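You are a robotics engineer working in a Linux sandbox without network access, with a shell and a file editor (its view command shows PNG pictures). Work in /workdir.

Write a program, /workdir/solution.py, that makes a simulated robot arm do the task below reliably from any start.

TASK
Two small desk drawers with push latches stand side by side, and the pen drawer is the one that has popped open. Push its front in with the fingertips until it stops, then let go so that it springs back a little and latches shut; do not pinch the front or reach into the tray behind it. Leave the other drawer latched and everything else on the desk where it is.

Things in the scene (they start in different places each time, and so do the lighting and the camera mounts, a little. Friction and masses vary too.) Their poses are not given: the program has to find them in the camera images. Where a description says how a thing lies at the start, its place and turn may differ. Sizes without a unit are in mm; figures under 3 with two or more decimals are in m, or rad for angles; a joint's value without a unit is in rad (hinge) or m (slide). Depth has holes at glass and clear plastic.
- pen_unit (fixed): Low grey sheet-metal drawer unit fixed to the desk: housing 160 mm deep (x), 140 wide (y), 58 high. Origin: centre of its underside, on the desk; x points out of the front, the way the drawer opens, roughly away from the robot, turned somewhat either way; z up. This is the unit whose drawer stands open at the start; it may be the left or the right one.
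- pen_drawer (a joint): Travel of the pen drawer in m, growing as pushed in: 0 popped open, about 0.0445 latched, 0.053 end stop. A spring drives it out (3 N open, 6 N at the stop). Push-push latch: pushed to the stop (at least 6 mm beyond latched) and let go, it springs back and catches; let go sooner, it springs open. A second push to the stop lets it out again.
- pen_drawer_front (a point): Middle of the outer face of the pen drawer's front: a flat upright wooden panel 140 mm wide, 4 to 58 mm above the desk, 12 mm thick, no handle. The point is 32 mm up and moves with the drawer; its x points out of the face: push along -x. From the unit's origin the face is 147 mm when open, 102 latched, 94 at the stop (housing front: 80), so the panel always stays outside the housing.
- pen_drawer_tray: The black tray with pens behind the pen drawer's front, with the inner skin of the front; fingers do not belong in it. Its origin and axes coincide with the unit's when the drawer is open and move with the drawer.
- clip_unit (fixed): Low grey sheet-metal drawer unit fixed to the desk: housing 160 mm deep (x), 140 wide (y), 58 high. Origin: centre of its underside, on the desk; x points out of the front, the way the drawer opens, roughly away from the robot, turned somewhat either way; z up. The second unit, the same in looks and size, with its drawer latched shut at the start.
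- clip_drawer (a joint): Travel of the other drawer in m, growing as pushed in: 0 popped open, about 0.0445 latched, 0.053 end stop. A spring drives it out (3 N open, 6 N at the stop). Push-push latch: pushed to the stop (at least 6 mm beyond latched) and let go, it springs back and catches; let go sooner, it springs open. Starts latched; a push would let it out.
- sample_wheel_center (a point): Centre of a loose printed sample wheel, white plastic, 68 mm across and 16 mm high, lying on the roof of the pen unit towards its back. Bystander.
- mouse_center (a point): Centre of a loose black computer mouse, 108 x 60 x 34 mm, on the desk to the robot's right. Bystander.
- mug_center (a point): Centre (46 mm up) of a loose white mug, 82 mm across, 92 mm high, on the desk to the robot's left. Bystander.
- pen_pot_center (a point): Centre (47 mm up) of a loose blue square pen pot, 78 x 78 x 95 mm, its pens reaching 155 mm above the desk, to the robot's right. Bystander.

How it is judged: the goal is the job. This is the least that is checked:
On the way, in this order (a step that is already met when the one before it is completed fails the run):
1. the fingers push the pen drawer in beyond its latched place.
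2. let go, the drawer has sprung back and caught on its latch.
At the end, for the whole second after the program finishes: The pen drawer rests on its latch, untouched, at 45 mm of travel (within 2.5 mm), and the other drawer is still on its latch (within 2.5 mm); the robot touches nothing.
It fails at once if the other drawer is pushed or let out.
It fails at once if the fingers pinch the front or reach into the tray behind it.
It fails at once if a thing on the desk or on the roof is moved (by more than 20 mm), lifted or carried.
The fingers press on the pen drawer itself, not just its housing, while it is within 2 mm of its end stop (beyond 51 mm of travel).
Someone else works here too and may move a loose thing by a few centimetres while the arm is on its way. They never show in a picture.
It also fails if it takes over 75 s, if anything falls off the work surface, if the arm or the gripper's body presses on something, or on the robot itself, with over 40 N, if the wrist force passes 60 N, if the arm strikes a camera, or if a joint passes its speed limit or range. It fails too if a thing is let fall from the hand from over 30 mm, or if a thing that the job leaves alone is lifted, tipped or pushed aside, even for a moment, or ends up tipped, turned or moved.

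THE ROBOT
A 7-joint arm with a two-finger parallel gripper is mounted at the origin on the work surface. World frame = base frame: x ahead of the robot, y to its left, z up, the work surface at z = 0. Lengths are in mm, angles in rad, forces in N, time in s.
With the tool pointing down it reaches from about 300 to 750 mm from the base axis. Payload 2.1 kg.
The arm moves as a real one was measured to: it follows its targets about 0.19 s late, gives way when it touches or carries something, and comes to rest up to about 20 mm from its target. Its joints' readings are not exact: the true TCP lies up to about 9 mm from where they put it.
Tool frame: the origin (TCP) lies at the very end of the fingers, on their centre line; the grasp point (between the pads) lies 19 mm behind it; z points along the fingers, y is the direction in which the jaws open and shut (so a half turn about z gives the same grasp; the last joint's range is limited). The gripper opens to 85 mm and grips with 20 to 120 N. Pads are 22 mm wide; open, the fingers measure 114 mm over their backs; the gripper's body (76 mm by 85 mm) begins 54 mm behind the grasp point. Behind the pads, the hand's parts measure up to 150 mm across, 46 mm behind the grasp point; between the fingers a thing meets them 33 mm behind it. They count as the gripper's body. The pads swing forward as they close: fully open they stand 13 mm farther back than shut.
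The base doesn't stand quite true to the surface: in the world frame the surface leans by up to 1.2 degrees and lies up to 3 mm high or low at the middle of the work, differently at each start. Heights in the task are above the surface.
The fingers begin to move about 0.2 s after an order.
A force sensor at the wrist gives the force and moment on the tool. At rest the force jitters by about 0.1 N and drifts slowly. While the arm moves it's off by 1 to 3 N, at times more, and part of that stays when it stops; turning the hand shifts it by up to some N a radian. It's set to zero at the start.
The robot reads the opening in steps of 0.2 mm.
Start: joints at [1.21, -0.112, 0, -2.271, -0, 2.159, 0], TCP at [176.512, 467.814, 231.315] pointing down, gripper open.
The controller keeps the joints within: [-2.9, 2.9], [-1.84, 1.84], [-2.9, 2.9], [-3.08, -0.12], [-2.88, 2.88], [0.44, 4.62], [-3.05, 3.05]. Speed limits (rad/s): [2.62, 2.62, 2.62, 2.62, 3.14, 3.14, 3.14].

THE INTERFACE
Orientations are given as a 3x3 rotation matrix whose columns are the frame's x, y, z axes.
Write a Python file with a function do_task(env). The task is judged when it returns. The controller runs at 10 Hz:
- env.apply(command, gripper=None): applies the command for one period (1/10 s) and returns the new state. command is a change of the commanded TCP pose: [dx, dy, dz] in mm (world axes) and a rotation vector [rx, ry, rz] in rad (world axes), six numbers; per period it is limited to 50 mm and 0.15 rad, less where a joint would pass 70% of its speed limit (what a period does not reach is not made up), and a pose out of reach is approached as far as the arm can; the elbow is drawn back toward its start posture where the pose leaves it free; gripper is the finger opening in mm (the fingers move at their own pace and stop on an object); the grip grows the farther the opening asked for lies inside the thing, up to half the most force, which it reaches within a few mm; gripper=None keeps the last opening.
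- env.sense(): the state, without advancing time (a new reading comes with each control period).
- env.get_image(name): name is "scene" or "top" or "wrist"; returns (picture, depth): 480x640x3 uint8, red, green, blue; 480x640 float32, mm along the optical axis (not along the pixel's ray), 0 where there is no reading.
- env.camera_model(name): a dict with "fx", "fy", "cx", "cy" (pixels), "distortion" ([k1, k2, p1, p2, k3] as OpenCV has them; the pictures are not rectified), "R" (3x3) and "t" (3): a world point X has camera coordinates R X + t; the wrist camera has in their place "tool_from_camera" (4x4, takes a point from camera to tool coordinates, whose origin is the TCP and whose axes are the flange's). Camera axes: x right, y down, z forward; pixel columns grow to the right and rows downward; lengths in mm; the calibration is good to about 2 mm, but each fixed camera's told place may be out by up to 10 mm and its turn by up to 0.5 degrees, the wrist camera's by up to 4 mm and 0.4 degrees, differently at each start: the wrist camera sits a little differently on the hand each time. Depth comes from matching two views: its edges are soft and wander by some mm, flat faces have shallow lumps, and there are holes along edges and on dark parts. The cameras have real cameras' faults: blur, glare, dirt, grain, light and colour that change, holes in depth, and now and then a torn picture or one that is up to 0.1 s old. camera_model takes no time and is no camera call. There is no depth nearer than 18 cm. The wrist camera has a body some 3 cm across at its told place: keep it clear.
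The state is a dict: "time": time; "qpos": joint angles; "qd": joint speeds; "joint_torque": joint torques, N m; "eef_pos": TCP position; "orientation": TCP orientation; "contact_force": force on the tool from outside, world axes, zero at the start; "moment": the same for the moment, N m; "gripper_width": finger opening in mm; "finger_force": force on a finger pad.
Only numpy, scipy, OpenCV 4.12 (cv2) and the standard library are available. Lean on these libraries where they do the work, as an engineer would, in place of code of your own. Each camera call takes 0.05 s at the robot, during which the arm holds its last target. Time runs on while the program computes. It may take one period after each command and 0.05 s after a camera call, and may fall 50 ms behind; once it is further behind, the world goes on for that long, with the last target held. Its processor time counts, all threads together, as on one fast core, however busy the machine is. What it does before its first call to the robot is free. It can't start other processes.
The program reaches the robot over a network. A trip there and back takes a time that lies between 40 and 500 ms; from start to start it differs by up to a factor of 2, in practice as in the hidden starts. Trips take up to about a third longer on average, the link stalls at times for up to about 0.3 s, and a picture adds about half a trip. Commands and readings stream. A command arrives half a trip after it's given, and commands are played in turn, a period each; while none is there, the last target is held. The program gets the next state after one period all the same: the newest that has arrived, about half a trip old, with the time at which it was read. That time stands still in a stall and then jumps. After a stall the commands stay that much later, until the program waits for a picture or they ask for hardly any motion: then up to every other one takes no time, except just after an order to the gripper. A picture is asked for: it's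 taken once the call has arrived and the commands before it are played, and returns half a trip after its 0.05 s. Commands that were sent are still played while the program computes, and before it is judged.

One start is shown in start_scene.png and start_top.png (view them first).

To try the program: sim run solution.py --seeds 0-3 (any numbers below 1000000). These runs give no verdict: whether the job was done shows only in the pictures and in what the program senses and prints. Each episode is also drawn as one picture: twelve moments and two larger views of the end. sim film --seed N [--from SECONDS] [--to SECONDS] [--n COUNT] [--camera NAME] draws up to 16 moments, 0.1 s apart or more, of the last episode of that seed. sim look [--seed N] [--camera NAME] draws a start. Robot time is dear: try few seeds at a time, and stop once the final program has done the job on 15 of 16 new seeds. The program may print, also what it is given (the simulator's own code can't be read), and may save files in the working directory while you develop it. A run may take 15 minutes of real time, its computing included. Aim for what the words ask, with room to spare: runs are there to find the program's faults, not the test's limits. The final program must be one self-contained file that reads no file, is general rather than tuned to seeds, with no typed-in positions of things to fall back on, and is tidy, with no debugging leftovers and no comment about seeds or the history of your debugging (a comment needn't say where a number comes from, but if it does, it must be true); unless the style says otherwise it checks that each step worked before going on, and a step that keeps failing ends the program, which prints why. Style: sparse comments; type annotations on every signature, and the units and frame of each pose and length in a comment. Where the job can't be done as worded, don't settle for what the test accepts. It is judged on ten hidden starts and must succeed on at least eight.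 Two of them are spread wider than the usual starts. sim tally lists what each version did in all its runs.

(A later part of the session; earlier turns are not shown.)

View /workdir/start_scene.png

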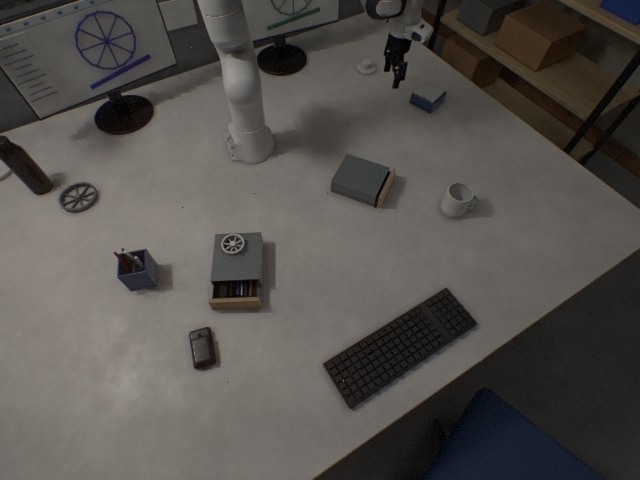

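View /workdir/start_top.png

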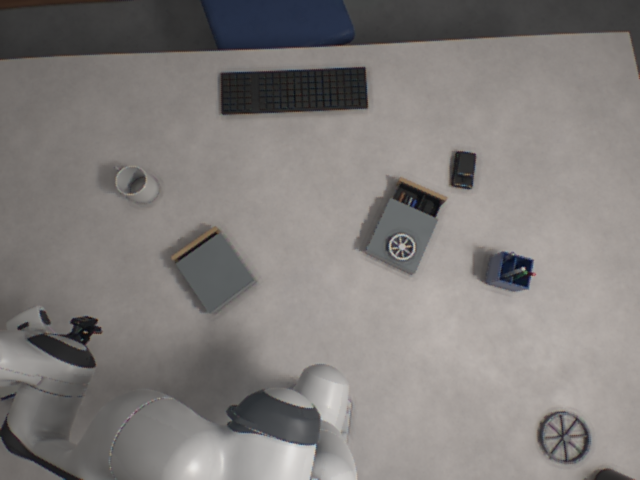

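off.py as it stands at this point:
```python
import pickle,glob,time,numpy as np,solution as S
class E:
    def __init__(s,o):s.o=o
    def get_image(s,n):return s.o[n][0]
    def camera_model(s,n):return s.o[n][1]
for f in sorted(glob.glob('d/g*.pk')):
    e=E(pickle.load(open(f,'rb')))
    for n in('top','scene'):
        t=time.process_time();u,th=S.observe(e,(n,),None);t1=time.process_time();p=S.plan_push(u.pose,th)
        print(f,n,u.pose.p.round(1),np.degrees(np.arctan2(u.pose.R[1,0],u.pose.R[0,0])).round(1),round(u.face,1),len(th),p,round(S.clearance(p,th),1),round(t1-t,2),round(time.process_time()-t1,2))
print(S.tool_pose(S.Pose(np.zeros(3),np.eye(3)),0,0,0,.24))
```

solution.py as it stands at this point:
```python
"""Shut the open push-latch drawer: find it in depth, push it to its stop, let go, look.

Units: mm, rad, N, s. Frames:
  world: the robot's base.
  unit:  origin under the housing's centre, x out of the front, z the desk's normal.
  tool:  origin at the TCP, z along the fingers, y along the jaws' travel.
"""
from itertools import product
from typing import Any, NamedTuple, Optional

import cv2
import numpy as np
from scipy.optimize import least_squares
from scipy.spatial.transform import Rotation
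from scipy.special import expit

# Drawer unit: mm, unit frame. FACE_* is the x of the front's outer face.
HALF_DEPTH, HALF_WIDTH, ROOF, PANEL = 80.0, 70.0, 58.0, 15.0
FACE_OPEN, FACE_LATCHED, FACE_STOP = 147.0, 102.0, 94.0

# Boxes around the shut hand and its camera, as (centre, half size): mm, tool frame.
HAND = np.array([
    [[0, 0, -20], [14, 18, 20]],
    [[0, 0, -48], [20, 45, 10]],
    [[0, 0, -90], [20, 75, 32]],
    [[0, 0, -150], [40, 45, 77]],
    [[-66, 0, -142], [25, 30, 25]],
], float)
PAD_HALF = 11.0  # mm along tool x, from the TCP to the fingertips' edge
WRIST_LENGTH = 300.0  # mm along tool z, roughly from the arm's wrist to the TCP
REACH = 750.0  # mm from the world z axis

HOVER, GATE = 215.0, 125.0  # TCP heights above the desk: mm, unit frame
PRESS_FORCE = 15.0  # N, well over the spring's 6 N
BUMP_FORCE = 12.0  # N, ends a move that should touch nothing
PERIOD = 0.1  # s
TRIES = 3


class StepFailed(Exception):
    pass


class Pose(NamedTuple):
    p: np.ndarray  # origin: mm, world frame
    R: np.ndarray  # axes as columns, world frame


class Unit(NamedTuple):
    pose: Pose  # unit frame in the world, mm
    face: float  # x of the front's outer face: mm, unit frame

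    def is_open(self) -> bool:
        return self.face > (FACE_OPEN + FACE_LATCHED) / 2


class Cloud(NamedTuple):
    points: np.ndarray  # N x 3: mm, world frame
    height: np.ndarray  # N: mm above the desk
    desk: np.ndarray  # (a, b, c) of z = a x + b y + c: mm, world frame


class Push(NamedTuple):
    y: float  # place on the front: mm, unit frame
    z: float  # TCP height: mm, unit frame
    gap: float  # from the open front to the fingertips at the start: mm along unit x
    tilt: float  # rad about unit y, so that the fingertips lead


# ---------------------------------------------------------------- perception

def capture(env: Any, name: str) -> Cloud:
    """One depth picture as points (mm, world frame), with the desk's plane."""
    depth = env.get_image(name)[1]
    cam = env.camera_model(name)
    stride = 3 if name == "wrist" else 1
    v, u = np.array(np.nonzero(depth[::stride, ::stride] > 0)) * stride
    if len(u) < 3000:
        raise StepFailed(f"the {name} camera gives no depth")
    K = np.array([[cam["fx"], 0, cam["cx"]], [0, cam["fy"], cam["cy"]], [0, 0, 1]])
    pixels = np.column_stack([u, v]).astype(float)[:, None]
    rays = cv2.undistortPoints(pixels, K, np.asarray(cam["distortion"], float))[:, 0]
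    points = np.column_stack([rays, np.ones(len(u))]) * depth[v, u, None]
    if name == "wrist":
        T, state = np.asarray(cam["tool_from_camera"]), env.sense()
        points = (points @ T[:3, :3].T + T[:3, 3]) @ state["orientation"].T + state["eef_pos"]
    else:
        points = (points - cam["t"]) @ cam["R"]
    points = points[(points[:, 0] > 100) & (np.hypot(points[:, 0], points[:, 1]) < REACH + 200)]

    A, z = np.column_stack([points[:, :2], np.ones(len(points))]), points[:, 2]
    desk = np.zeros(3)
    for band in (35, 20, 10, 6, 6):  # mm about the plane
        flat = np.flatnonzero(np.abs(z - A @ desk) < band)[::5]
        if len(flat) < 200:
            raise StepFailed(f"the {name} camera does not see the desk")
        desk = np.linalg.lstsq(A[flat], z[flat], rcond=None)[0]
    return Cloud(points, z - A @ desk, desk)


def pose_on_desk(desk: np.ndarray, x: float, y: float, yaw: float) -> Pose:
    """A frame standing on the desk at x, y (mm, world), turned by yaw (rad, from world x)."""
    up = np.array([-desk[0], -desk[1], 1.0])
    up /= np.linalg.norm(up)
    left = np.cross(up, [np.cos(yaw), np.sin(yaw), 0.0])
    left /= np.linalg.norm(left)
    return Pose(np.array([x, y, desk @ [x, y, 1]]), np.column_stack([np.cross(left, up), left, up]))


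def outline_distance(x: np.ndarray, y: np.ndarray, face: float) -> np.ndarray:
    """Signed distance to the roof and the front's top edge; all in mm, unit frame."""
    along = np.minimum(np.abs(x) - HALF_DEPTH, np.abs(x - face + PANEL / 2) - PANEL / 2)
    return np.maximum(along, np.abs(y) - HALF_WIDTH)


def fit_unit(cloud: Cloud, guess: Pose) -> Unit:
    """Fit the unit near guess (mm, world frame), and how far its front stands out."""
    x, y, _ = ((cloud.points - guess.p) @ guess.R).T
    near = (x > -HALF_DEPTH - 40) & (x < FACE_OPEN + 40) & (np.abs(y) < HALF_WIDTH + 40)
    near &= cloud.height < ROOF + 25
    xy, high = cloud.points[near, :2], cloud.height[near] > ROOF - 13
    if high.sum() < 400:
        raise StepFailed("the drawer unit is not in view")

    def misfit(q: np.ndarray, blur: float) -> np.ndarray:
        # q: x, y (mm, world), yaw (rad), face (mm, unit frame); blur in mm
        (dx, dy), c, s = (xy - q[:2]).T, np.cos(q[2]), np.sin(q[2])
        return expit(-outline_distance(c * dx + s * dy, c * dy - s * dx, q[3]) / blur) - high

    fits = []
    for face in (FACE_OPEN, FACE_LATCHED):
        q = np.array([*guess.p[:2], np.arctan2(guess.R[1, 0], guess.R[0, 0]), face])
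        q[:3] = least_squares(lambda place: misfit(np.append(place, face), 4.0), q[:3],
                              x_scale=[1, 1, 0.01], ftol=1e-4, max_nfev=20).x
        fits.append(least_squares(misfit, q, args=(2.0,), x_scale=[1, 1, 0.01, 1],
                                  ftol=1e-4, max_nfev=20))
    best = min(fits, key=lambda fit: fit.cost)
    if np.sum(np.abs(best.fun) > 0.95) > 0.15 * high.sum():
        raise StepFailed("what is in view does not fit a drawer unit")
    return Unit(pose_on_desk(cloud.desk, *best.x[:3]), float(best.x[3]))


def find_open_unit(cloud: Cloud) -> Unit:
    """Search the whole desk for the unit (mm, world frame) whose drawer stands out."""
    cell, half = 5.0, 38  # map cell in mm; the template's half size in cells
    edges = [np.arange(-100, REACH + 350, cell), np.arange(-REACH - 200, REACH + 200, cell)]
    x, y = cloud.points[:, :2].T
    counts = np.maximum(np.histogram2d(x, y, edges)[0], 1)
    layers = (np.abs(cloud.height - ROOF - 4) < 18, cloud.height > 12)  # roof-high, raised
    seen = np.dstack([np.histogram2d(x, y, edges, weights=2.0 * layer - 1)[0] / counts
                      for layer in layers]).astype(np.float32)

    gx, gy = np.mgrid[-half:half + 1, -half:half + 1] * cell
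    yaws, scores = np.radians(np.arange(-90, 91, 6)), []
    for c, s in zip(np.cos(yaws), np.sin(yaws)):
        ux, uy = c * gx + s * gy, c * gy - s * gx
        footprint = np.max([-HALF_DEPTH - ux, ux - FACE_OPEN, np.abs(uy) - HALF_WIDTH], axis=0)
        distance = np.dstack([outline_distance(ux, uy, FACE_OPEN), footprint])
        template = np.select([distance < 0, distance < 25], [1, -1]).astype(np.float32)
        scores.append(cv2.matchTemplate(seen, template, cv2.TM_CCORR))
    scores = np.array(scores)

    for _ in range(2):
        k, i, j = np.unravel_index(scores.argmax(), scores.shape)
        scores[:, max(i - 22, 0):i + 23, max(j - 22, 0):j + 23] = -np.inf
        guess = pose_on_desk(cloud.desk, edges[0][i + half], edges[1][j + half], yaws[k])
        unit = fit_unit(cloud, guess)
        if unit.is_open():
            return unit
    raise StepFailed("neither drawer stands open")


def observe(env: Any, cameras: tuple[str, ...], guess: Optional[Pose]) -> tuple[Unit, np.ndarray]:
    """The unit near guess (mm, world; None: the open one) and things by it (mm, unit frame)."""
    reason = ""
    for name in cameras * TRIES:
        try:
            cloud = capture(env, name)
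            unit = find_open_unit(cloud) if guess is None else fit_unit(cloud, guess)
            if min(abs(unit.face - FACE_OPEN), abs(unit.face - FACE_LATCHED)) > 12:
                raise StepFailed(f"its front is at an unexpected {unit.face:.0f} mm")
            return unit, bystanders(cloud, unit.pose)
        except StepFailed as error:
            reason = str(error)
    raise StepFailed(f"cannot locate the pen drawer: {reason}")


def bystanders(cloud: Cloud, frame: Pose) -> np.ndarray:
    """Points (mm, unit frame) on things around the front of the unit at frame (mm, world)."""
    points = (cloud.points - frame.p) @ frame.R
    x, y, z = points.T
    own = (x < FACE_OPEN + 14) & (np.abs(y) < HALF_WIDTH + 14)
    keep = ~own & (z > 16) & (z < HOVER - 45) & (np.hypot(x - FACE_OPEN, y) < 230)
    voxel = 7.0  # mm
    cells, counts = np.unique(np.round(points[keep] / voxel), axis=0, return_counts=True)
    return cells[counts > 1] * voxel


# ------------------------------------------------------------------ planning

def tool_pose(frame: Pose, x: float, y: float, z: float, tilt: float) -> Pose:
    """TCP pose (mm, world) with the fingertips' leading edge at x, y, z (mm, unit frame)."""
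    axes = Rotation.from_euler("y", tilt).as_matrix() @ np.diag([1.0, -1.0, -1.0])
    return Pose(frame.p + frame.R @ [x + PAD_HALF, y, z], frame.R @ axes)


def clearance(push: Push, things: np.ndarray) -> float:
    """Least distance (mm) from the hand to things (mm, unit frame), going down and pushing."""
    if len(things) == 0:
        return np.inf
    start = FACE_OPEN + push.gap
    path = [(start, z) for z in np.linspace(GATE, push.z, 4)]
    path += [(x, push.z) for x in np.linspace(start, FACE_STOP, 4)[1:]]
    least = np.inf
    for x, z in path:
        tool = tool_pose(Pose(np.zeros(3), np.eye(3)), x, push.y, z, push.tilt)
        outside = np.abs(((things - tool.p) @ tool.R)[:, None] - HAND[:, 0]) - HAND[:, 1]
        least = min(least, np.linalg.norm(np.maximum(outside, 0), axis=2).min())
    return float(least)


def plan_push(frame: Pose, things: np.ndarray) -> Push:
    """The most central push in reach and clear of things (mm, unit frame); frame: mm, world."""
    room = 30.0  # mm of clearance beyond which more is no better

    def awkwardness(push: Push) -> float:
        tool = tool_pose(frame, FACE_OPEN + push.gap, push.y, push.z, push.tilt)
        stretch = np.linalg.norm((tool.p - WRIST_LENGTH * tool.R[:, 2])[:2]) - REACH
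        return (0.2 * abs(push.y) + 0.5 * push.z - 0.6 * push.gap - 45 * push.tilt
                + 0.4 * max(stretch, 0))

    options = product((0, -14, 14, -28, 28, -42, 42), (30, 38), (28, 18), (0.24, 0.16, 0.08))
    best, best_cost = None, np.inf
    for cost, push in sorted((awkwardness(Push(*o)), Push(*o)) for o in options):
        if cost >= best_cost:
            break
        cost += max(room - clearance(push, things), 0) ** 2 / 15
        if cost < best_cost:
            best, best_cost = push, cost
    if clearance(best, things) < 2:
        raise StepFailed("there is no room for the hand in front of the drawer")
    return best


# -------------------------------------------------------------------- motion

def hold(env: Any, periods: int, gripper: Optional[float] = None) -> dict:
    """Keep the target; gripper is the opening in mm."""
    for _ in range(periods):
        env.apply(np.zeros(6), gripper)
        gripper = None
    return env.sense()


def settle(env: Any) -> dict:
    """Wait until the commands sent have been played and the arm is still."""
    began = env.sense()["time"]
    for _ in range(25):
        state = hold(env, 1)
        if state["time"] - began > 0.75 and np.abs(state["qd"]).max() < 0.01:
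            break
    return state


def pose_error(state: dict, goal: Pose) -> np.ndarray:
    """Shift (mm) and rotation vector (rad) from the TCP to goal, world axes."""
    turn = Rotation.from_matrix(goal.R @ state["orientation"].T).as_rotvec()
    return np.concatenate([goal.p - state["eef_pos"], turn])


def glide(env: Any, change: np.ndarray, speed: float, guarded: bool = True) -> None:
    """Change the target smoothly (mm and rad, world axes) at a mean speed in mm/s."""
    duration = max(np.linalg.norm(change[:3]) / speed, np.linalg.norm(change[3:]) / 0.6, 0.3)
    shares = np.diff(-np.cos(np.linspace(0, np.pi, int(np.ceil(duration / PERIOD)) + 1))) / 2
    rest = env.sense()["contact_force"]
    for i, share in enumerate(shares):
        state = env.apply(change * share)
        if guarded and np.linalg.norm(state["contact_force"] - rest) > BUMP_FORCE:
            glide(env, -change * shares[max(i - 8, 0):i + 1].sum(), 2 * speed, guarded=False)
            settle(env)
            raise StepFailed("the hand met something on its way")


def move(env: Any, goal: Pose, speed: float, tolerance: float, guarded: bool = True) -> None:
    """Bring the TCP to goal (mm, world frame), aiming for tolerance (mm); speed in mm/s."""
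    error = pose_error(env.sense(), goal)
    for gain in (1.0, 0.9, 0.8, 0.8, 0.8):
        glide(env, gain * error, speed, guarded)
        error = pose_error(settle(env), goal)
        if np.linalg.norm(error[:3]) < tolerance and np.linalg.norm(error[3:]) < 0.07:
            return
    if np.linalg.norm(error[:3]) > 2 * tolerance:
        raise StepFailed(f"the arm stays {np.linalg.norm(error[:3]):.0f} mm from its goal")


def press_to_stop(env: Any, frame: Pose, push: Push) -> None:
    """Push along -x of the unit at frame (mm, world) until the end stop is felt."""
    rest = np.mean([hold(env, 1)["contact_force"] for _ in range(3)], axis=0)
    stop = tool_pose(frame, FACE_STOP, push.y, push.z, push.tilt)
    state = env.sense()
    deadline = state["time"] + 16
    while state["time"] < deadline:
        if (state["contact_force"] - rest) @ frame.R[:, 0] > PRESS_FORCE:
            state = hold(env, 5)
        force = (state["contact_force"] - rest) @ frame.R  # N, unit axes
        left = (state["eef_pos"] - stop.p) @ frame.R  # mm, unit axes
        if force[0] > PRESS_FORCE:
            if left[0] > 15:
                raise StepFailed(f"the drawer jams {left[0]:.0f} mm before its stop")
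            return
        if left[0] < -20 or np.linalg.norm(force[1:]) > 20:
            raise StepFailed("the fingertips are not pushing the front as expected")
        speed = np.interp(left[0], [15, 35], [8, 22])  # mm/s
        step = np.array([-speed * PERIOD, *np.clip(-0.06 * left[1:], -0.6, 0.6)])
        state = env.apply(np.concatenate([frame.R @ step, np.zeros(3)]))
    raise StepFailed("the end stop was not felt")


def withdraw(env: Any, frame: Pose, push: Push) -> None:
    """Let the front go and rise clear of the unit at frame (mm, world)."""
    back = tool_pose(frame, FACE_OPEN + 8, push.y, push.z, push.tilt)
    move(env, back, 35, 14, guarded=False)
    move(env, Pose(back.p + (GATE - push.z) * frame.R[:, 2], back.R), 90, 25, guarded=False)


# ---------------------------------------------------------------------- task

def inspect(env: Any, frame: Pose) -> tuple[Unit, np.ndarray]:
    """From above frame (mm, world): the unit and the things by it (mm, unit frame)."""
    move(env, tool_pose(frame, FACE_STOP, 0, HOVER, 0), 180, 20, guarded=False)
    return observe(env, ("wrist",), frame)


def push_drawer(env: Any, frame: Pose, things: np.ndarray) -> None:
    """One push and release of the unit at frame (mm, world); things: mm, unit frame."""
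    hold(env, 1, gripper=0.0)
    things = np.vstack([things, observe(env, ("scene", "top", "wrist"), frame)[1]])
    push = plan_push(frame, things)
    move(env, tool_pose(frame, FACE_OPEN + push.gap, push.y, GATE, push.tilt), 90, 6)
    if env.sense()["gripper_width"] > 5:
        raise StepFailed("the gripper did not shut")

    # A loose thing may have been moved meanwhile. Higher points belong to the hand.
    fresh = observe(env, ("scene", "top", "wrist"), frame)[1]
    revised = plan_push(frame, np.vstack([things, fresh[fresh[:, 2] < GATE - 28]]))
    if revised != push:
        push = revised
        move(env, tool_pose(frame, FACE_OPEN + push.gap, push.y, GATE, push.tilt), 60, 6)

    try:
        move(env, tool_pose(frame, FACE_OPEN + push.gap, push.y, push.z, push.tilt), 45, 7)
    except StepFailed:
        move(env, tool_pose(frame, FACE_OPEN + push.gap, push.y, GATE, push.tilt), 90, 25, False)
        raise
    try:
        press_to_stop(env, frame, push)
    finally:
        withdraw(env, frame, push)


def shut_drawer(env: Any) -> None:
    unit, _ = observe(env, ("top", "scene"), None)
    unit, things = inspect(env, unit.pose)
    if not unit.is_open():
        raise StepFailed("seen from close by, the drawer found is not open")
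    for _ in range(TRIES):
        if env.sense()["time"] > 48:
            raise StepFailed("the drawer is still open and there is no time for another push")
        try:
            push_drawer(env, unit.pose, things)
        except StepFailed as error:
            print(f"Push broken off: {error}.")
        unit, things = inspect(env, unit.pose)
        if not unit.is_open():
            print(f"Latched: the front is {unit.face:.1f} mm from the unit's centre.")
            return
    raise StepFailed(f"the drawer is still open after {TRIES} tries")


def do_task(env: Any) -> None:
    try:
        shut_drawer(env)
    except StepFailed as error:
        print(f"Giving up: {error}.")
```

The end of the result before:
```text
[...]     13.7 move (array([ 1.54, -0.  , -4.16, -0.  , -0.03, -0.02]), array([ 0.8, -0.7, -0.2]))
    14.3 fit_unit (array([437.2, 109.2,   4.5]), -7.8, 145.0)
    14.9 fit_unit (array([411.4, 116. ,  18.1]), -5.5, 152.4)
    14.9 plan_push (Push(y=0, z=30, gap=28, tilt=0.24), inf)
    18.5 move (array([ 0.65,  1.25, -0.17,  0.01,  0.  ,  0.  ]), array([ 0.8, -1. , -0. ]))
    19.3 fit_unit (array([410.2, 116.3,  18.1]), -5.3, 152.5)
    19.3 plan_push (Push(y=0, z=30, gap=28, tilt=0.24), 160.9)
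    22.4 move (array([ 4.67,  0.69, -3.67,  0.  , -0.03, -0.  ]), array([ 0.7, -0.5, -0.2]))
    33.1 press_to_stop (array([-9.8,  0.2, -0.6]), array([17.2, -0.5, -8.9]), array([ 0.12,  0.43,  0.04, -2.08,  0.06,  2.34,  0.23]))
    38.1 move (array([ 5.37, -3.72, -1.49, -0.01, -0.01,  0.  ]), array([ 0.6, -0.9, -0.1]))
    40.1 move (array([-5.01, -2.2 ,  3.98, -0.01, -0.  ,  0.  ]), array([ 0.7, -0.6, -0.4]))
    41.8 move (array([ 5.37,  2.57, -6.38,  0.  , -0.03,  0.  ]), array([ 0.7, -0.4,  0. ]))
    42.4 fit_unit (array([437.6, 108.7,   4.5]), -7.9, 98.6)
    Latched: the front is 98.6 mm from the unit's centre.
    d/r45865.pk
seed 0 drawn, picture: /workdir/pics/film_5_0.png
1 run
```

```bash
cd /workdir; cat > lg.py <<'E'
import pickle,sys,numpy as np,cv2,solution as S,off2
np.set_printoptions(suppress=True,linewidth=200)
L=pickle.load(open(sys.argv[1],'rb'));p,R=L['frame'];c=L['log'][0][1]['eef_pos'].copy()
for i,(d,s) in enumerate(L['log']):
    c+=d[:3]
    if float(sys.argv[2])<s['time']<float(sys.argv[3]) and i%2==0:print('%.1f'%s['time'],((c-p)@R).round(1),((s['eef_pos']-p)@R).round(1),(s['contact_force']@R).round(1),(s['orientation'][:,2]@R).round(2),abs(s['qd']).max().round(3))
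cv2.imwrite('a.png',np.hstack([off2.draw(S.Cloud(P,0,0),S.Unit(S.Pose(*po),f)) for P,_,po,f in [L['fit'][i] for i in (1,3,-1)]]))
cv2.imwrite('b.png',np.hstack([L['im'][i][1][...,::-1] for i in (1,3,-1)]))
E
python3 lg.py d/r45865.pk 19 39
```

View /workdir/pics/film_5_0.png

View /workdir/a.png

View /workdir/b.png

```text
19.3 [185.4   1.6 128. ] [185.6  -1.2 125.3] [ 0.7 -0.8 -0.5] [-0.23 -0.   -0.97] 0.001
19.5 [185.4   1.7 124.2] [185.6  -1.2 125.3] [ 0.9 -1.  -0.2] [-0.23 -0.   -0.97] 0.001
19.8 [185.5   1.8 116.9] [185.6  -1.2 125.3] [ 1.  -0.8 -0.4] [-0.23 -0.   -0.97] 0.002
20.0 [185.5   1.9 106.6] [185.2  -1.2 124.2] [ 0.9 -0.9  0.3] [-0.24 -0.   -0.97] 0.02
20.1 [185.6   2.1  94.3] [184.   -1.5 120.3] [ 1.  -1.4 -0. ] [-0.24 -0.01 -0.97] 0.047
20.3 [185.6   2.2  80.8] [181.8  -2.  114. ] [ 1.2 -0.6 -0.1] [-0.25 -0.01 -0.97] 0.069
20.6 [185.7   2.4  67.4] [180.1  -2.4 102.4] [ 0.7 -1.  -0.3] [-0.26 -0.01 -0.97] 0.097
20.8 [185.7   2.6  55.1] [180.7  -2.2  89.7] [ 0.5 -0.8 -1.1] [-0.26 -0.01 -0.96] 0.091
21.0 [185.7   2.7  44.8] [181.5  -1.9  78.6] [ 1.1 -1.  -0.1] [-0.26 -0.01 -0.96] 0.101
21.2 [185.8   2.8  37.5] [182.   -1.7  65.9] [ 1.3 -0.8 -0.1] [-0.26 -0.01 -0.96] 0.109
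21.4 [185.8   2.8  33.7] [182.1  -1.6  53.9] [ 0.9 -0.9 -0. ] [-0.26 -0.01 -0.96] 0.096
21.5 [185.8   2.8  33.2] [182.   -1.5  45.6] [ 0.5 -0.5 -0.8] [-0.26 -0.01 -0.96] 0.075
21.7 [185.8   2.8  33.2] [181.7  -1.5  37.3] [ 0.9 -0.6 -0.4] [-0.27 -0.01 -0.96] 0.043
22.0 [185.8   2.8  33.2] [181.5  -1.5  33.9] [ 1.1 -0.3 -0.2] [-0.27 -0.01 -0.96] 0.009
22.1 [185.8   2.8  33.2] [181.5  -1.4  33.7] [ 1.  -0.6 -0.1] [-0.27 -0.01 -0.96] 0.003
22.4 [185.8   2.8  33.2] [181.5  -1.3  33.7] [ 0.8 -0.4 -0.2] [-0.27 -0.01 -0.96] 0.002
22.6 [185.8   2.8  33.2] [181.5  -1.3  33.7] [ 0.8 -0.7 -0.4] [-0.27 -0.01 -0.96] 0.002
22.8 [183.6   2.9  32.9] [181.5  -1.3  33.8] [ 0.9 -0.6 -0.3] [-0.27 -0.01 -0.96] 0.002
22.9 [179.2   3.1  32.5] [181.5  -1.2  33.8] [ 0.8 -0.6 -0.1] [-0.27 -0.01 -0.96] 0.001
23.2 [174.8   3.2  32. ] [181.5  -1.2  33.8] [ 0.6 -0.6 -0. ] [-0.27 -0.01 -0.96] 0.002
23.3 [170.4   3.3  31.6] [181.5  -0.5  33.8] [ 0.8 -0.5 -0.1] [-0.27 -0.01 -0.96] 0.009
23.5 [166.    3.4  31.2] [180.2   0.5  31.8] [ 1.1 -0.3 -0. ] [-0.27 -0.01 -0.96] 0.049
23.7 [161.6   3.3  31. ] [177.8   0.9  28.7] [ 0.4 -1.   0. ] [-0.27 -0.01 -0.96] 0.056
24.0 [157.2   3.2  31.3] [174.    1.3  24.7] [ 1.5 -0.5 -0.4] [-0.27 -0.01 -0.96] 0.08
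24.1 [152.8   3.   32. ] [172.1   1.3  24.2] [ 0.8 -0.6 -0.8] [-0.27 -0.01 -0.96] 0.093
24.4 [148.4   2.8  32.7] [165.8   1.1  24.6] [ 0.6 -0.8 -0.2] [-0.27 -0.   -0.96] 0.105
24.5 [144.    2.7  33.3] [163.    0.9  25.1] [ 0.6 -1.1 -0.4] [-0.27 -0.   -0.96] 0.067
24.8 [139.6   2.6  33.9] [159.6   0.6  25.7] [ 0.3 -0.7 -0.5] [-0.27 -0.   -0.96] 0.083
24.9 [135.2   2.5  34.4] [156.2   0.5  25.9] [ 0.7 -0.6 -0.4] [-0.27 -0.   -0.96] 0.097
25.1 [130.8   2.5  34.9] [152.    0.4  26.6] [ 0.8 -1.  -0.5] [-0.27 -0.   -0.96] 0.1
25.3 [126.4   2.4  35.3] [148.9   0.3  27.2] [ 2.3 -0.4 -1. ] [-0.26 -0.   -0.96] 0.097
25.6 [122.    2.4  35.6] [148.8   0.3  27.4] [ 4.2 -0.2 -1.9] [-0.25  0.   -0.97] 0.068
25.7 [117.6   2.4  35.9] [146.7   0.3  27.5] [ 4.4 -0.1 -1.2] [-0.25  0.   -0.97] 0.083
25.8 [113.2   2.3  36.2] [146.    0.3  27.5] [ 4.6  0.1 -1.6] [-0.25  0.   -0.97] 0.086
26.1 [108.8   2.3  36.5] [139.5   0.2  27.7] [ 5.1 -0.4 -2.5] [-0.25  0.   -0.97] 0.089
26.3 [104.6   2.3  36.8] [136.1   0.2  27.7] [ 5.2 -0.3 -2.8] [-0.25  0.   -0.97] 0.089
26.5 [100.8   2.3  37. ] [132.4   0.1  27.8] [ 5.2 -0.1 -2.3] [-0.25  0.01 -0.97] 0.087
26.8 [97.7  2.2 37.3] [127.7   0.1  27.9] [ 5.7 -0.5 -3. ] [-0.25  0.01 -0.97] 0.086
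26.9 [95.1  2.2 37.5] [124.6   0.   28. ] [ 5.8  0.1 -3.2] [-0.25  0.01 -0.97] 0.083
27.2 [92.9  2.2 37.8] [120.3  -0.   28.1] [ 6.1 -0.4 -3.4] [-0.24  0.01 -0.97] 0.073
27.3 [91.3  2.2 38. ] [117.4  -0.1  28.2] [ 6.4  0.3 -3.5] [-0.24  0.01 -0.97] 0.062
27.6 [89.7  2.2 38.2] [114.6  -0.1  28.3] [ 6.3  0.2 -3.8] [-0.24  0.01 -0.97] 0.051
27.8 [88.1  2.3 38.4] [112.3  -0.2  28.3] [ 6.2  0.3 -3.8] [-0.24  0.01 -0.97] 0.043
27.9 [86.5  2.3 38.6] [110.7  -0.2  28.4] [ 6.3 -0.3 -4. ] [-0.24  0.01 -0.97] 0.033
28.2 [84.9  2.3 38.8] [108.9  -0.2  28.4] [ 6.6  0.  -4.2] [-0.24  0.01 -0.97] 0.03
28.4 [83.3  2.3 39. ] [107.5  -0.2  28.4] [ 6.7  0.1 -4. ] [-0.24  0.01 -0.97] 0.03
28.4 [81.7  2.4 39.2] [107.1  -0.2  28.4] [ 6.2  0.  -3.9] [-0.24  0.01 -0.97] 0.03
28.7 [80.1  2.4 39.4] [105.   -0.2  28.5] [ 7.   0.2 -4.4] [-0.24  0.01 -0.97] 0.029
28.9 [78.5  2.4 39.6] [103.4  -0.3  28.5] [ 7.   0.1 -4.7] [-0.24  0.01 -0.97] 0.029
29.1 [76.9  2.4 39.7] [102.1  -0.3  28.6] [ 7.3 -0.1 -4.6] [-0.24  0.01 -0.97] 0.029
29.3 [75.3  2.5 39.9] [100.8  -0.3  28.6] [ 7.4 -0.4 -4.6] [-0.24  0.01 -0.97] 0.028
29.5 [73.7  2.5 40.1] [99.3 -0.3 28.7] [ 7.   0.1 -5.2] [-0.24  0.01 -0.97] 0.029
29.7 [72.1  2.5 40.2] [98.  -0.3 28.7] [ 7.2 -0.  -5.3] [-0.24  0.01 -0.97] 0.03
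30.0 [70.5  2.6 40.4] [96.1 -0.3 28.7] [ 7.4  0.1 -5.3] [-0.24  0.01 -0.97] 0.03
30.1 [68.9  2.6 40.5] [95.7 -0.3 28.8] [ 7.9 -0.4 -5.4] [-0.24  0.01 -0.97] 0.026
30.4 [67.3  2.7 40.7] [95.6 -0.3 28.8] [ 8.8 -0.1 -6.1] [-0.24  0.01 -0.97] 0.024
30.5 [65.7  2.7 40.8] [95.6 -0.3 28.8] [ 9.2 -0.1 -6.1] [-0.23  0.01 -0.97] 0.024
30.8 [64.1  2.7 41. ] [95.6 -0.2 28.9] [ 9.8 -0.2 -6.1] [-0.23  0.01 -0.97] 0.025
30.9 [62.5  2.8 41.1] [95.5 -0.2 29. ] [10.5 -0.4 -6.1] [-0.23  0.01 -0.97] 0.024
31.1 [60.9  2.8 41.2] [95.5 -0.2 29. ] [11.3 -0.5 -6.5] [-0.22  0.01 -0.97] 0.025
31.3 [59.3  2.8 41.3] [95.5 -0.1 29. ] [11.8 -0.3 -7.1] [-0.22  0.01 -0.98] 0.025
31.6 [57.7  2.8 41.5] [95.4 -0.1 29.1] [12.6 -0.5 -7. ] [-0.22  0.01 -0.98] 0.025
31.7 [56.1  2.8 41.6] [95.4 -0.1 29.1] [13.3 -0.3 -7.2] [-0.21  0.01 -0.98] 0.024
31.8 [54.5  2.8 41.7] [95.4 -0.  29.2] [13.6 -0.4 -7.3] [-0.21  0.01 -0.98] 0.025
32.1 [52.9  2.8 41.8] [95.3  0.  29.2] [14.3 -0.5 -7.8] [-0.21  0.01 -0.98] 0.024
32.4 [51.3  2.8 41.9] [95.3  0.  29.3] [15.3 -0.5 -8.2] [-0.2   0.02 -0.98] 0.026
32.6 [49.7  2.8 41.9] [95.3  0.1 29.3] [15.7 -0.5 -8.4] [-0.2   0.02 -0.98] 0.024
32.8 [48.9  2.8 42. ] [95.2  0.1 29.3] [16.3 -0.7 -8.3] [-0.2   0.02 -0.98] 0.025
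32.9 [48.9  2.8 42. ] [95.2  0.1 29.4] [16.7 -0.8 -8.9] [-0.2   0.02 -0.98] 0.024
33.1 [48.9  2.8 42. ] [95.2  0.2 29.4] [17.2 -0.5 -8.9] [-0.19  0.02 -0.98] 0.025
33.4 [50.5  2.8 42. ] [95.1  0.2 29.5] [18.1 -0.7 -9.2] [-0.19  0.02 -0.98] 0.012
33.5 [55.   2.8 42. ] [95.1  0.2 29.5] [18.  -0.7 -9.4] [-0.19  0.02 -0.98] 0.001
33.8 [62.2  2.8 42.1] [95.1  0.2 29.5] [18.  -0.9 -9.1] [-0.19  0.02 -0.98] 0.0
34.0 [71.4  2.8 42.2] [95.2  0.1 29.5] [17.7 -0.2 -9.1] [-0.19  0.02 -0.98] 0.003
34.1 [81.7  2.7 42.3] [95.3  0.1 29.6] [ 15.5   0.3 -10. ] [-0.19  0.02 -0.98] 0.002
34.4 [92.2  2.7 42.3] [95.6  0.  29.6] [ 12.1   0.4 -10. ] [-0.19  0.02 -0.98] 0.127
34.6 [102.    2.7  42.4] [95.9 -0.2 29.4] [ 7.2  0.3 -8.5] [-0.22  0.01 -0.98] 0.221
34.7 [110.3   2.7  42.5] [97.6 -0.4 31.1] [ 6.7 -0.5 -6.2] [-0.24  0.01 -0.97] 0.12
34.9 [116.2   2.7  42.5] [101.3  -0.5  32.8] [ 5.7 -0.6 -6.6] [-0.24  0.01 -0.97] 0.146
35.1 [119.3   2.6  42.6] [104.4  -0.7  35.3] [ 2.7 -1.2 -2. ] [-0.26  0.   -0.97] 0.274
35.3 [119.7   2.6  42.6] [106.5   0.1  40.6] [-0.  -0.7  0.9] [-0.27  0.   -0.96] 0.158
35.5 [119.7   2.6  42.6] [113.1   0.7  42.5] [ 1.  -1.2  0.2] [-0.28 -0.   -0.96] 0.135
35.7 [119.7   2.6  42.6] [117.4   1.1  41. ] [ 0.7 -0.8 -0.6] [-0.28 -0.   -0.96] 0.078
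35.9 [119.7   2.6  42.6] [118.9   1.5  40. ] [ 0.6 -0.7  0. ] [-0.28 -0.   -0.96] 0.022
36.1 [120.3   2.6  42.4] [119.2   1.6  40. ] [ 0.8 -0.9  0. ] [-0.28 -0.   -0.96] 0.002
36.4 [125.    2.5  41.4] [119.3   1.6  40.1] [ 0.7 -1.   0. ] [-0.28 -0.   -0.96] 0.001
36.5 [133.3   2.2  39.7] [119.3   1.6  40.1] [ 0.8 -0.8 -0. ] [-0.28 -0.   -0.96] 0.001
36.7 [143.3   1.8  37.6] [120.3   1.9  40.3] [ 0.5 -0.5 -0.2] [-0.28 -0.   -0.96] 0.035
36.9 [152.8   1.5  35.6] [122.9   2.3  40.2] [ 0.4 -1.   0. ] [-0.28  0.   -0.96] 0.075
37.1 [159.4   1.3  34.1] [133.6   2.2  38.6] [ 0.4 -0.9  0.1] [-0.27  0.   -0.96] 0.14
37.3 [161.9   1.2  33.6] [142.    2.1  36.7] [ 1.3 -0.8  0. ] [-0.26  0.01 -0.96] 0.151
37.5 [161.9   1.2  33.6] [149.9   2.2  34.7] [ 1.3 -1.4 -0.4] [-0.26  0.01 -0.97] 0.134
37.7 [161.9   1.2  33.6] [157.3   2.5  32.6] [ 1.1 -1.   0. ] [-0.25  0.01 -0.97] 0.075
38.0 [161.9   1.2  33.6] [159.9   2.9  31.6] [ 1.1 -0.8 -0.1] [-0.25  0.01 -0.97] 0.012
38.1 [161.9   1.2  33.6] [160.2   2.9  31.6] [ 0.8 -0.8 -0.1] [-0.25  0.01 -0.97] 0.002
38.4 [162.3   1.   41. ] [160.3   3.   31.7] [ 0.8 -0.9 -0.2] [-0.25  0.01 -0.97] 0.001
38.5 [163.5   0.3  60.9] [160.3   3.   31.7] [ 0.9 -0.6 -0.1] [-0.25  0.01 -0.97] 0.001
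38.8 [165.2  -0.5  87. ] [160.6   3.   32. ] [ 1.  -0.5 -0.6] [-0.25  0.01 -0.97] 0.025
38.9 [166.6  -1.2 110.9] [162.3   3.5  35.7] [ 1.2 -0.9 -0.3] [-0.25  0.01 -0.97] 0.127
```

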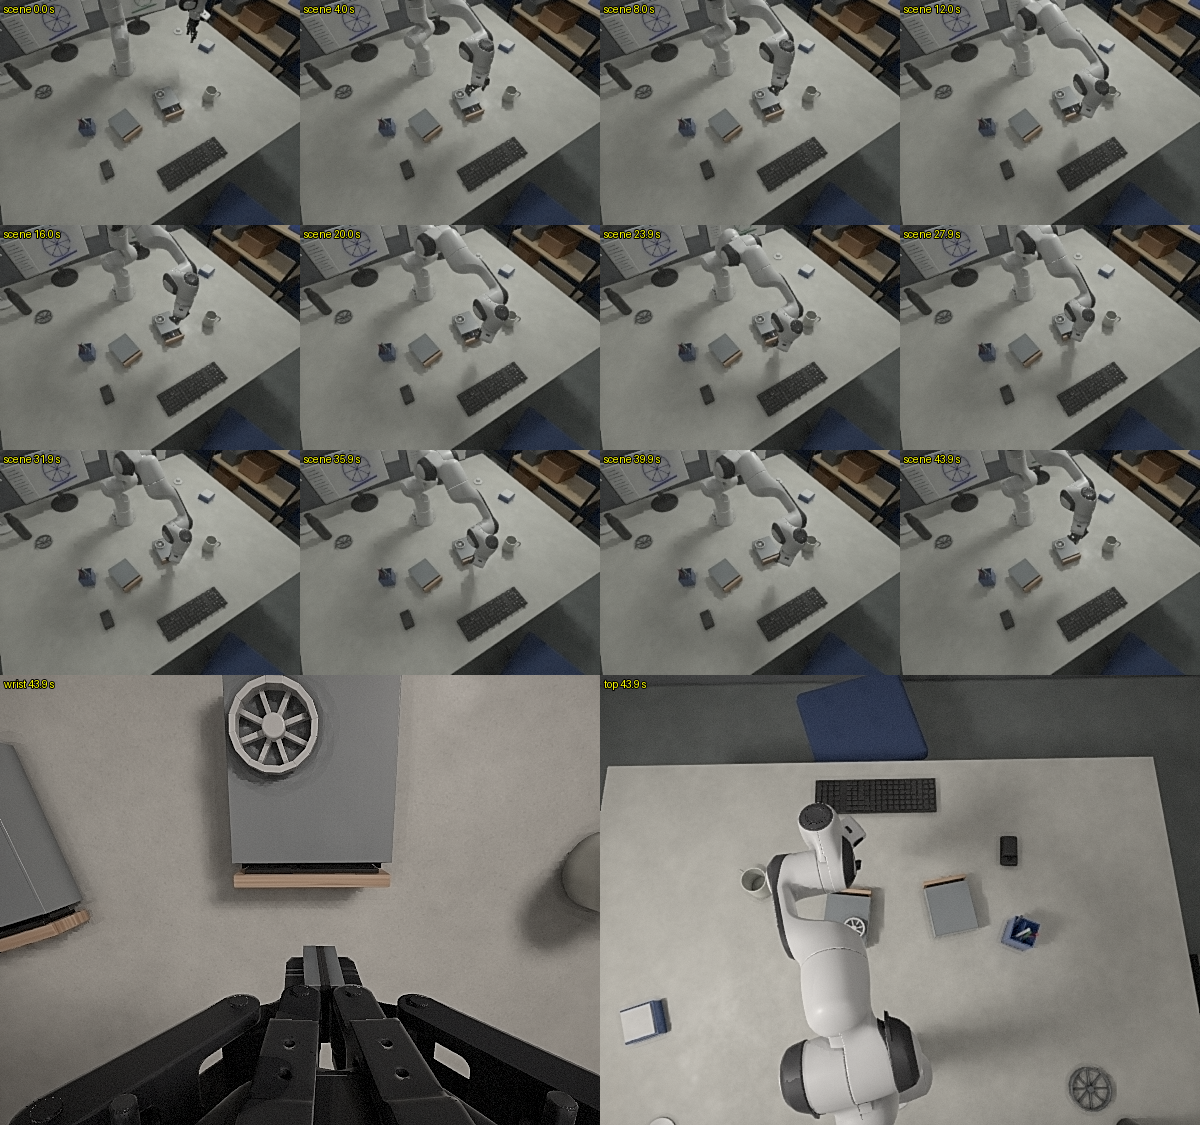

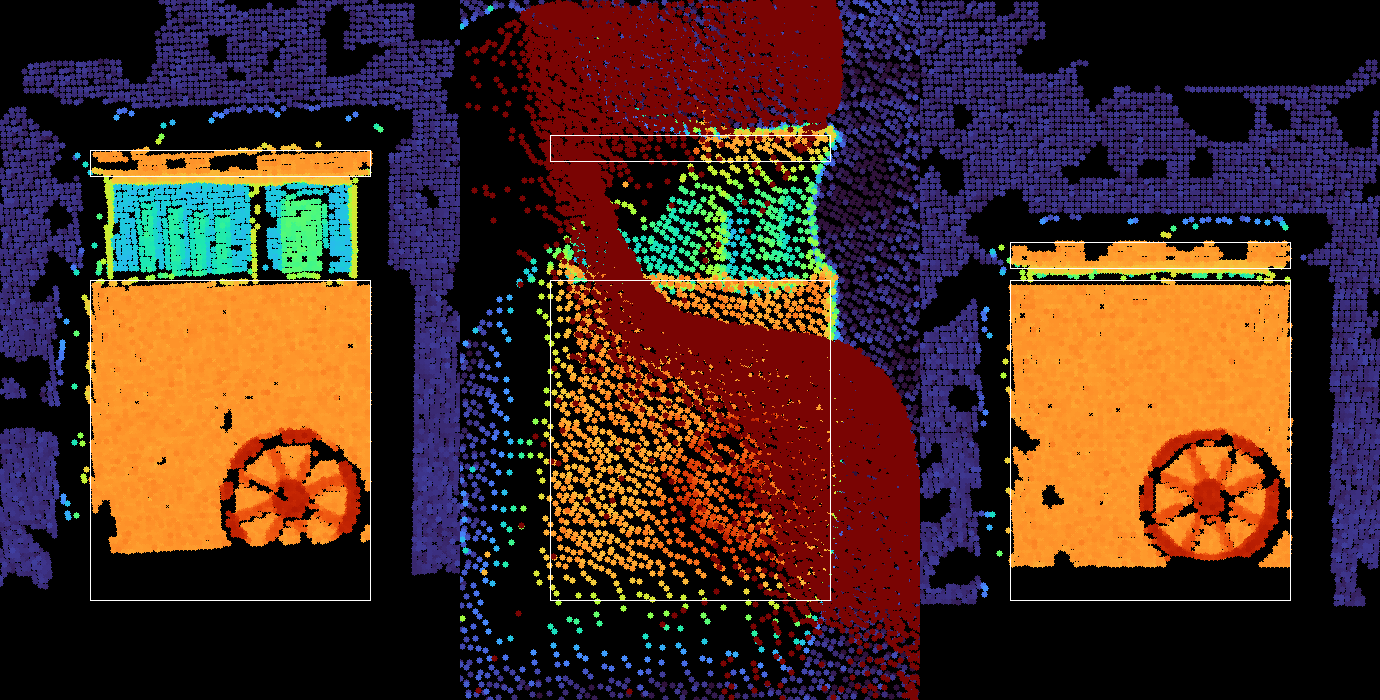

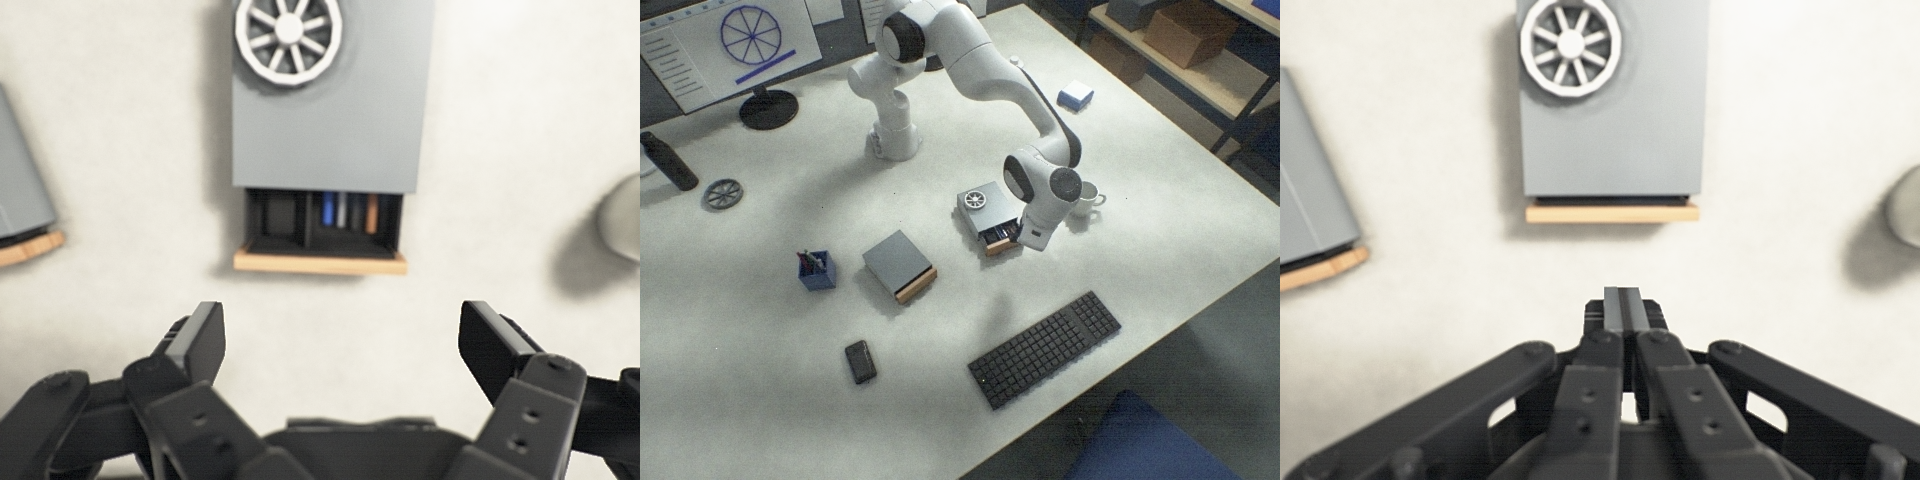

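```bash
cd /workdir; python3 - <<'E'
s=open('solution.py').read()
def rep(a,b):
    global s
    assert a in s,a
    s=s.replace(a,b)
rep("from scipy.spatial.transform","from scipy.spatial import cKDTree\nfrom scipy.spatial.transform")
rep("58.0, 15.0","58.0, 14.0")
rep("c: mm, world frame\n","c: mm, world frame\n    eye: np.ndarray  # the camera's place: mm, world frame\n")
rep('''    stride = 3''','''    # Depth is smeared across tall steps, such as the arm's outline.
    window = np.ones((7, 7), np.uint8)
    jump = cv2.dilate(depth, window) - cv2.erode(np.where(depth > 0, depth, depth.max()), window)
    stride = 3''')
rep("np.nonzero(depth[::stride, ::stride] > 0)","np.nonzero(((depth > 0) & (jump < 170))[::stride, ::stride])")
rep('''        points = (points @ T[:3, :3].T + T[:3, 3]) @ state["orientation"].T + state["eef_pos"]
    else:
        points = (points - cam["t"]) @ cam["R"]
''','''        axes = state["orientation"] @ T[:3, :3]
        eye = state["orientation"] @ T[:3, 3] + state["eef_pos"]
    else:
        axes = np.asarray(cam["R"]).T
        eye = -axes @ cam["t"]
    points = points @ axes.T + eye
''')
rep("A @ desk, desk)","A @ desk, desk, eye)")
rep('''    xy, high = cloud.points[near, :2], cloud.height[near] > ROOF - 16
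''','''    points, height = cloud.points[near], cloud.height[near]
    high = height > ROOF - 13
    # Follow each ray to roof level, so that the unit's shadow leaves no gap.
    rays = cloud.eye - points
    xy = points[:, :2] + rays[:, :2] * ((ROOF - 3 - height) / rays[:, 2])[:, None]
''')
rep('''            return unit, bystanders(cloud, unit.pose)
''','''            state, frame = env.sense(), guess or unit.pose
            fingers = state["eef_pos"] - np.outer([0, 30, 60], state["orientation"][:, 2])
            return unit, bystanders(cloud, unit.pose, (fingers - frame.p) @ frame.R)
''')
a=s.index('def bystanders');b=s.index('# ------------------------------------------------------------------ planning')
s=s[:a]+'''def bystanders(cloud: Cloud, frame: Pose, fingers: np.ndarray) -> np.ndarray:
    """Points on things by the unit at frame (mm, world); these and fingers: mm, unit frame."""
    points, eye = (cloud.points - frame.p) @ frame.R, (cloud.eye - frame.p) @ frame.R
    x, y, z = points.T
    own = (x < FACE_OPEN + 14) & (np.abs(y) < HALF_WIDTH + 14)
    points = points[~own & (z > 16) & (z < HOVER - 45) & (np.hypot(x - FACE_OPEN, y) < 230)]
    for finger in fingers:
        rays = points - eye
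        miss = np.linalg.norm(np.cross(rays, finger - eye), axis=1) / np.linalg.norm(rays, axis=1)
        points = points[miss > 35]
    voxel = 6.0  # mm
    points = np.unique(np.round(points / voxel), axis=0) * voxel
    return points[cKDTree(points).query_ball_point(points, 2.1 * voxel, return_length=True) > 7]


'''+s[b:]
rep('''        return (0.2 * abs(push.y) + 0.5 * push.z - 0.6 * push.gap - 45 * push.tilt
''','''        return (push.y ** 2 / 200 + 0.6 * push.z + (28 - push.gap) ** 2 / 12 - 45 * push.tilt
''')
rep("product((0, -14, 14, -28, 28, -42, 42), (30, 38), (28, 18), (0.24, 0.16, 0.08))","product(range(-48, 49, 16), (28, 35), (28, 20, 14), (0.24, 0.16, 0.08))")
rep("[8, 22]","[10, 24]")
rep('''        step = np.array([-speed * PERIOD, *np.clip(-0.06 * left[1:], -0.6, 0.6)])
''','''        stray = left[1:] - np.clip(left[1:], -5, 5)  # mm; friction holds smaller errors in place
        step = np.array([-speed * PERIOD, *np.clip(-0.08 * stray, -0.7, 0.7)])
''')
rep("left[0] < -20","left[0] < -25")
rep("FACE_OPEN + 8,","FACE_OPEN + 14,")
open('solution.py','w').write(s)
E
sed -i "s/    def get_image/    def sense(s):return s.o['s']\n    def get_image/" off.py; OMP_NUM_THREADS=1 python3 off.py && cat solution.py tail.txt > dbg.py && sim run dbg.py --seeds 2,5,7
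```

```text
d/g12144.pk top [364.7 233.    9.3] 3.5 146.0 206 Push(y=0, z=30, gap=28, tilt=0.08) 21.5 0.2 0.01
d/g12144.pk scene [343.3 241.8   4.9] 3.5 152.0 252 Push(y=0, z=38, gap=28, tilt=0.24) 22.6 0.2 0.01
d/g19030.pk top [ 430.9 -246.2   -6.8] 16.7 145.9 159 Push(y=0, z=30, gap=28, tilt=0.24) 105.5 0.18 0.0
d/g19030.pk scene [ 433.  -258.5   -5.1] 16.9 149.1 152 Push(y=0, z=30, gap=28, tilt=0.24) 112.6 0.17 0.0
d/g45865.pk top [432.4 114.9   5.7] -6.2 145.7 1 Push(y=28, z=30, gap=28, tilt=0.24) 28.3 0.17 0.0
d/g45865.pk scene [410.9 117.2  18.1] -5.6 151.9 1 Push(y=0, z=30, gap=28, tilt=0.24) 95.5 0.17 0.0
d/g74828.pk top [ 381.1 -274.9   -2.9] -1.5 144.5 212 Push(y=0, z=30, gap=28, tilt=0.24) 58.0 0.18 0.0
d/g74828.pk scene [ 374.5 -264.7   -7.9] -0.4 150.2 212 Push(y=0, z=30, gap=28, tilt=0.24) 65.9 0.17 0.0
Pose(p=array([11.,  0.,  0.]), R=array([[ 0.97133797,  0.        , -0.23770263],
       [ 0.        , -1.        ,  0.        ],
       [-0.23770263,  0.        , -0.97133797]]))
seed 2: ran (37.88 s, 0.45 s of it while the program computed)
  peaks (forces smoothed over 0.04 s; joint_speed as a share of its limit): {'wrist_N': 19.44, 'joint_speed': 0.37}
  printed:
    0.7 fit_unit (array([364.7, 233. ,   9.3]), 3.5, 146.0)
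    5.2 move (array([ 3.87,  5.56,  1.55,  0.01,  0.  , -0.02]), array([-0.1, -0.2,  0.4]))
    6.0 fit_unit (array([368.9, 231.1,   3.3]), 1.7, 144.3)
    6.8 fit_unit (array([343.6, 241.5,   5. ]), 3.7, 151.1)
    6.8 plan_push (Push(y=0, z=38, gap=28, tilt=0.24), 22.6)
    11.9 move (array([-0.59, -1.84,  0.39, -0.  ,  0.  ,  0.01]), array([ 0. , -0.3,  0.4]))
    12.8 fit_unit (array([342.8, 242.1,   5.1]), 3.7, 151.5)
    12.8 plan_push (Push(y=0, z=38, gap=28, tilt=0.24), 22.6)
    15.7 move (array([ 3.12,  1.74, -4.93,  0.01, -0.03, -0.  ]), array([0. , 0.1, 0.4]))
    26.8 press_to_stop (array([-10.3,  -0.8,  -0.5]), array([16.6, -2.4, -8.7]), array([ 0.4 ,  0.35,  0.04, -2.18,  0.08,  2.37,  0.31]))
    32.0 move (array([ 6.11, -3.01, -1.42, -0.01, -0.01,  0.02]), array([-0.6,  0.1,  0. ]))
    33.8 move (array([-4.4 , -3.47,  3.17, -0.  , -0.  ,  0.01]), array([-0.3, -0.3,  0.1]))
    35.6 move (array([ 4.74,  3.31, -5.69,  0.01, -0.03, -0.02]), array([-0.1, -0.2,  0. ]))
    36.4 fit_unit (array([368.8, 230.3,   3.2]), 1.7, 99.5)
    Latched: the front is 99.5 mm from the unit's centre.
    d/r12144.pk
seed 5: ran (40.34 s, 0.47 s of it while the program computed)
  peaks (forces smoothed over 0.04 s; joint_speed as a share of its limit): {'wrist_N': 22.03, 'joint_speed': 0.41}
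  printed:
    0.8 fit_unit (array([ 393.2, -237.8,   -7.6]), -27.5, 144.1)
    7.9 move (array([-1.28, -1.39,  4.61,  0.  ,  0.02, -0.  ]), array([ 0.6, -0.4, -0.1]))
    8.7 fit_unit (array([ 397. , -242.7,   -6.3]), -27.9, 144.7)
    9.8 fit_unit (array([ 387. , -239.6,    0.9]), -25.6, 150.7)
    9.8 plan_push (Push(y=0, z=30, gap=28, tilt=0.24), 77.9)
    13.7 move (array([ 0.95,  0.25, -0.91,  0.  ,  0.  , -0.01]), array([ 0.8, -0.5, -0.2]))
    14.7 fit_unit (array([ 385.8, -237.4,    1. ]), -29.1, 150.9)
    14.7 plan_push (Push(y=-42, z=30, gap=28, tilt=0.24), 31.0)
    16.2 move (array([ 0.48, -0.38, -0.84,  0.01, -0.  ,  0.03]), array([ 0.7, -0.7, -0.2]))
    19.2 move (array([ 3.48, -2.87, -3.82, -0.01, -0.03,  0.  ]), array([ 0.6, -0.5, -0.2]))
    28.9 press_to_stop (array([-2.4, -0.9, -2.5]), array([ 17.2,  -2.2, -12.7]), array([-0.57,  0.54, -0.03, -1.93, -0.03,  2.29, -0.09]))
    34.0 move (array([ 6.06, -2.03, -2.51,  0.  , -0.01, -0.01]), array([ 0.9, -0.3,  0.3]))
    36.0 move (array([-4.88,  4.38,  4.3 ,  0.01,  0.  , -0.  ]), array([ 0.7, -0.1, -0.6]))
    37.9 move (array([ 4.37, -2.99, -6.12, -0.03, -0.02, -0.02]), array([ 0.5, -0.4, -0.3]))
    38.7 fit_unit (array([ 397.8, -243.8,   -6.4]), -27.9, 99.0)
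    Latched: the front is 99.0 mm from the unit's centre.
    d/r9080.pk
seed 7: ran (40.99 s, 0.42 s of it while the program computed)
  peaks (forces smoothed over 0.04 s; joint_speed as a share of its limit): {'wrist_N': 20.4, 'joint_speed': 0.37}
  printed:
    0.9 fit_unit (array([ 439.4, -185.8,   -2.2]), -41.7, 146.5)
    7.9 move (array([-1.11, -1.23,  4.58,  0.  ,  0.02, -0.02]), array([-0.1, -0.5, -0.1]))
    8.8 fit_unit (array([ 442.9, -197.3,   -0.8]), -43.0, 144.1)
    9.7 fit_unit (array([ 424.3, -175.5,    0. ]), -42.0, 151.2)
    9.7 plan_push (Push(y=0, z=30, gap=28, tilt=0.24), 98.2)
    13.6 move (array([ 0.48, -0.16, -0.84,  0.01, -0.  ,  0.01]), array([-0.2, -0.5, -0. ]))
    14.7 fit_unit (array([ 423.3, -174.6,    0.1]), -42.5, 152.5)
    14.7 plan_push (Push(y=-14, z=30, gap=28, tilt=0.24), 17.0)
    16.1 move (array([-2.56,  0.8 , -0.88,  0.01, -0.  ,  0.02]), array([-0.4, -0.3,  0.1]))
    19.1 move (array([ 3.77, -1.69, -4.17, -0.01, -0.03,  0.  ]), array([-0.4, -0.7, -0.4]))
    29.5 press_to_stop (array([-7.5, -0.2, -1.1]), array([16.7, -0.3, -9.9]), array([-0.54,  0.51,  0.03, -1.95,  0.05,  2.3 ,  0.18]))
    34.7 move (array([ 3.5 , -4.28, -1.44, -0.01, -0.  , -0.  ]), array([-0.3, -0.5, -0.2]))
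    36.7 move (array([-5.47,  2.01,  3.81, -0.  ,  0.  ,  0.  ]), array([-0.1, -0.6,  0.3]))
    38.6 move (array([ 4.23, -3.49, -5.94, -0.03, -0.02,  0.  ]), array([-0.4, -0.8, -0.2]))
    39.5 fit_unit (array([ 443.4, -198.5,   -1.1]), -43.1, 99.6)
    Latched: the front is 99.6 mm from the unit's centre.
    d/r81409.pk
seed 2 drawn, picture: /workdir/pics/film_8_2.png
seed 5 drawn, picture: /workdir/pics/film_8_5.png
seed 7 drawn, picture: /workdir/pics/film_8_7.png
3 run
Traceback (most recent call last):
  File "<stdin>", line 25, in <module>
  File "<stdin>", line 4, in rep
AssertionError:     xy, high = cloud.points[near, :2], cloud.height[near] > ROOF - 16
```

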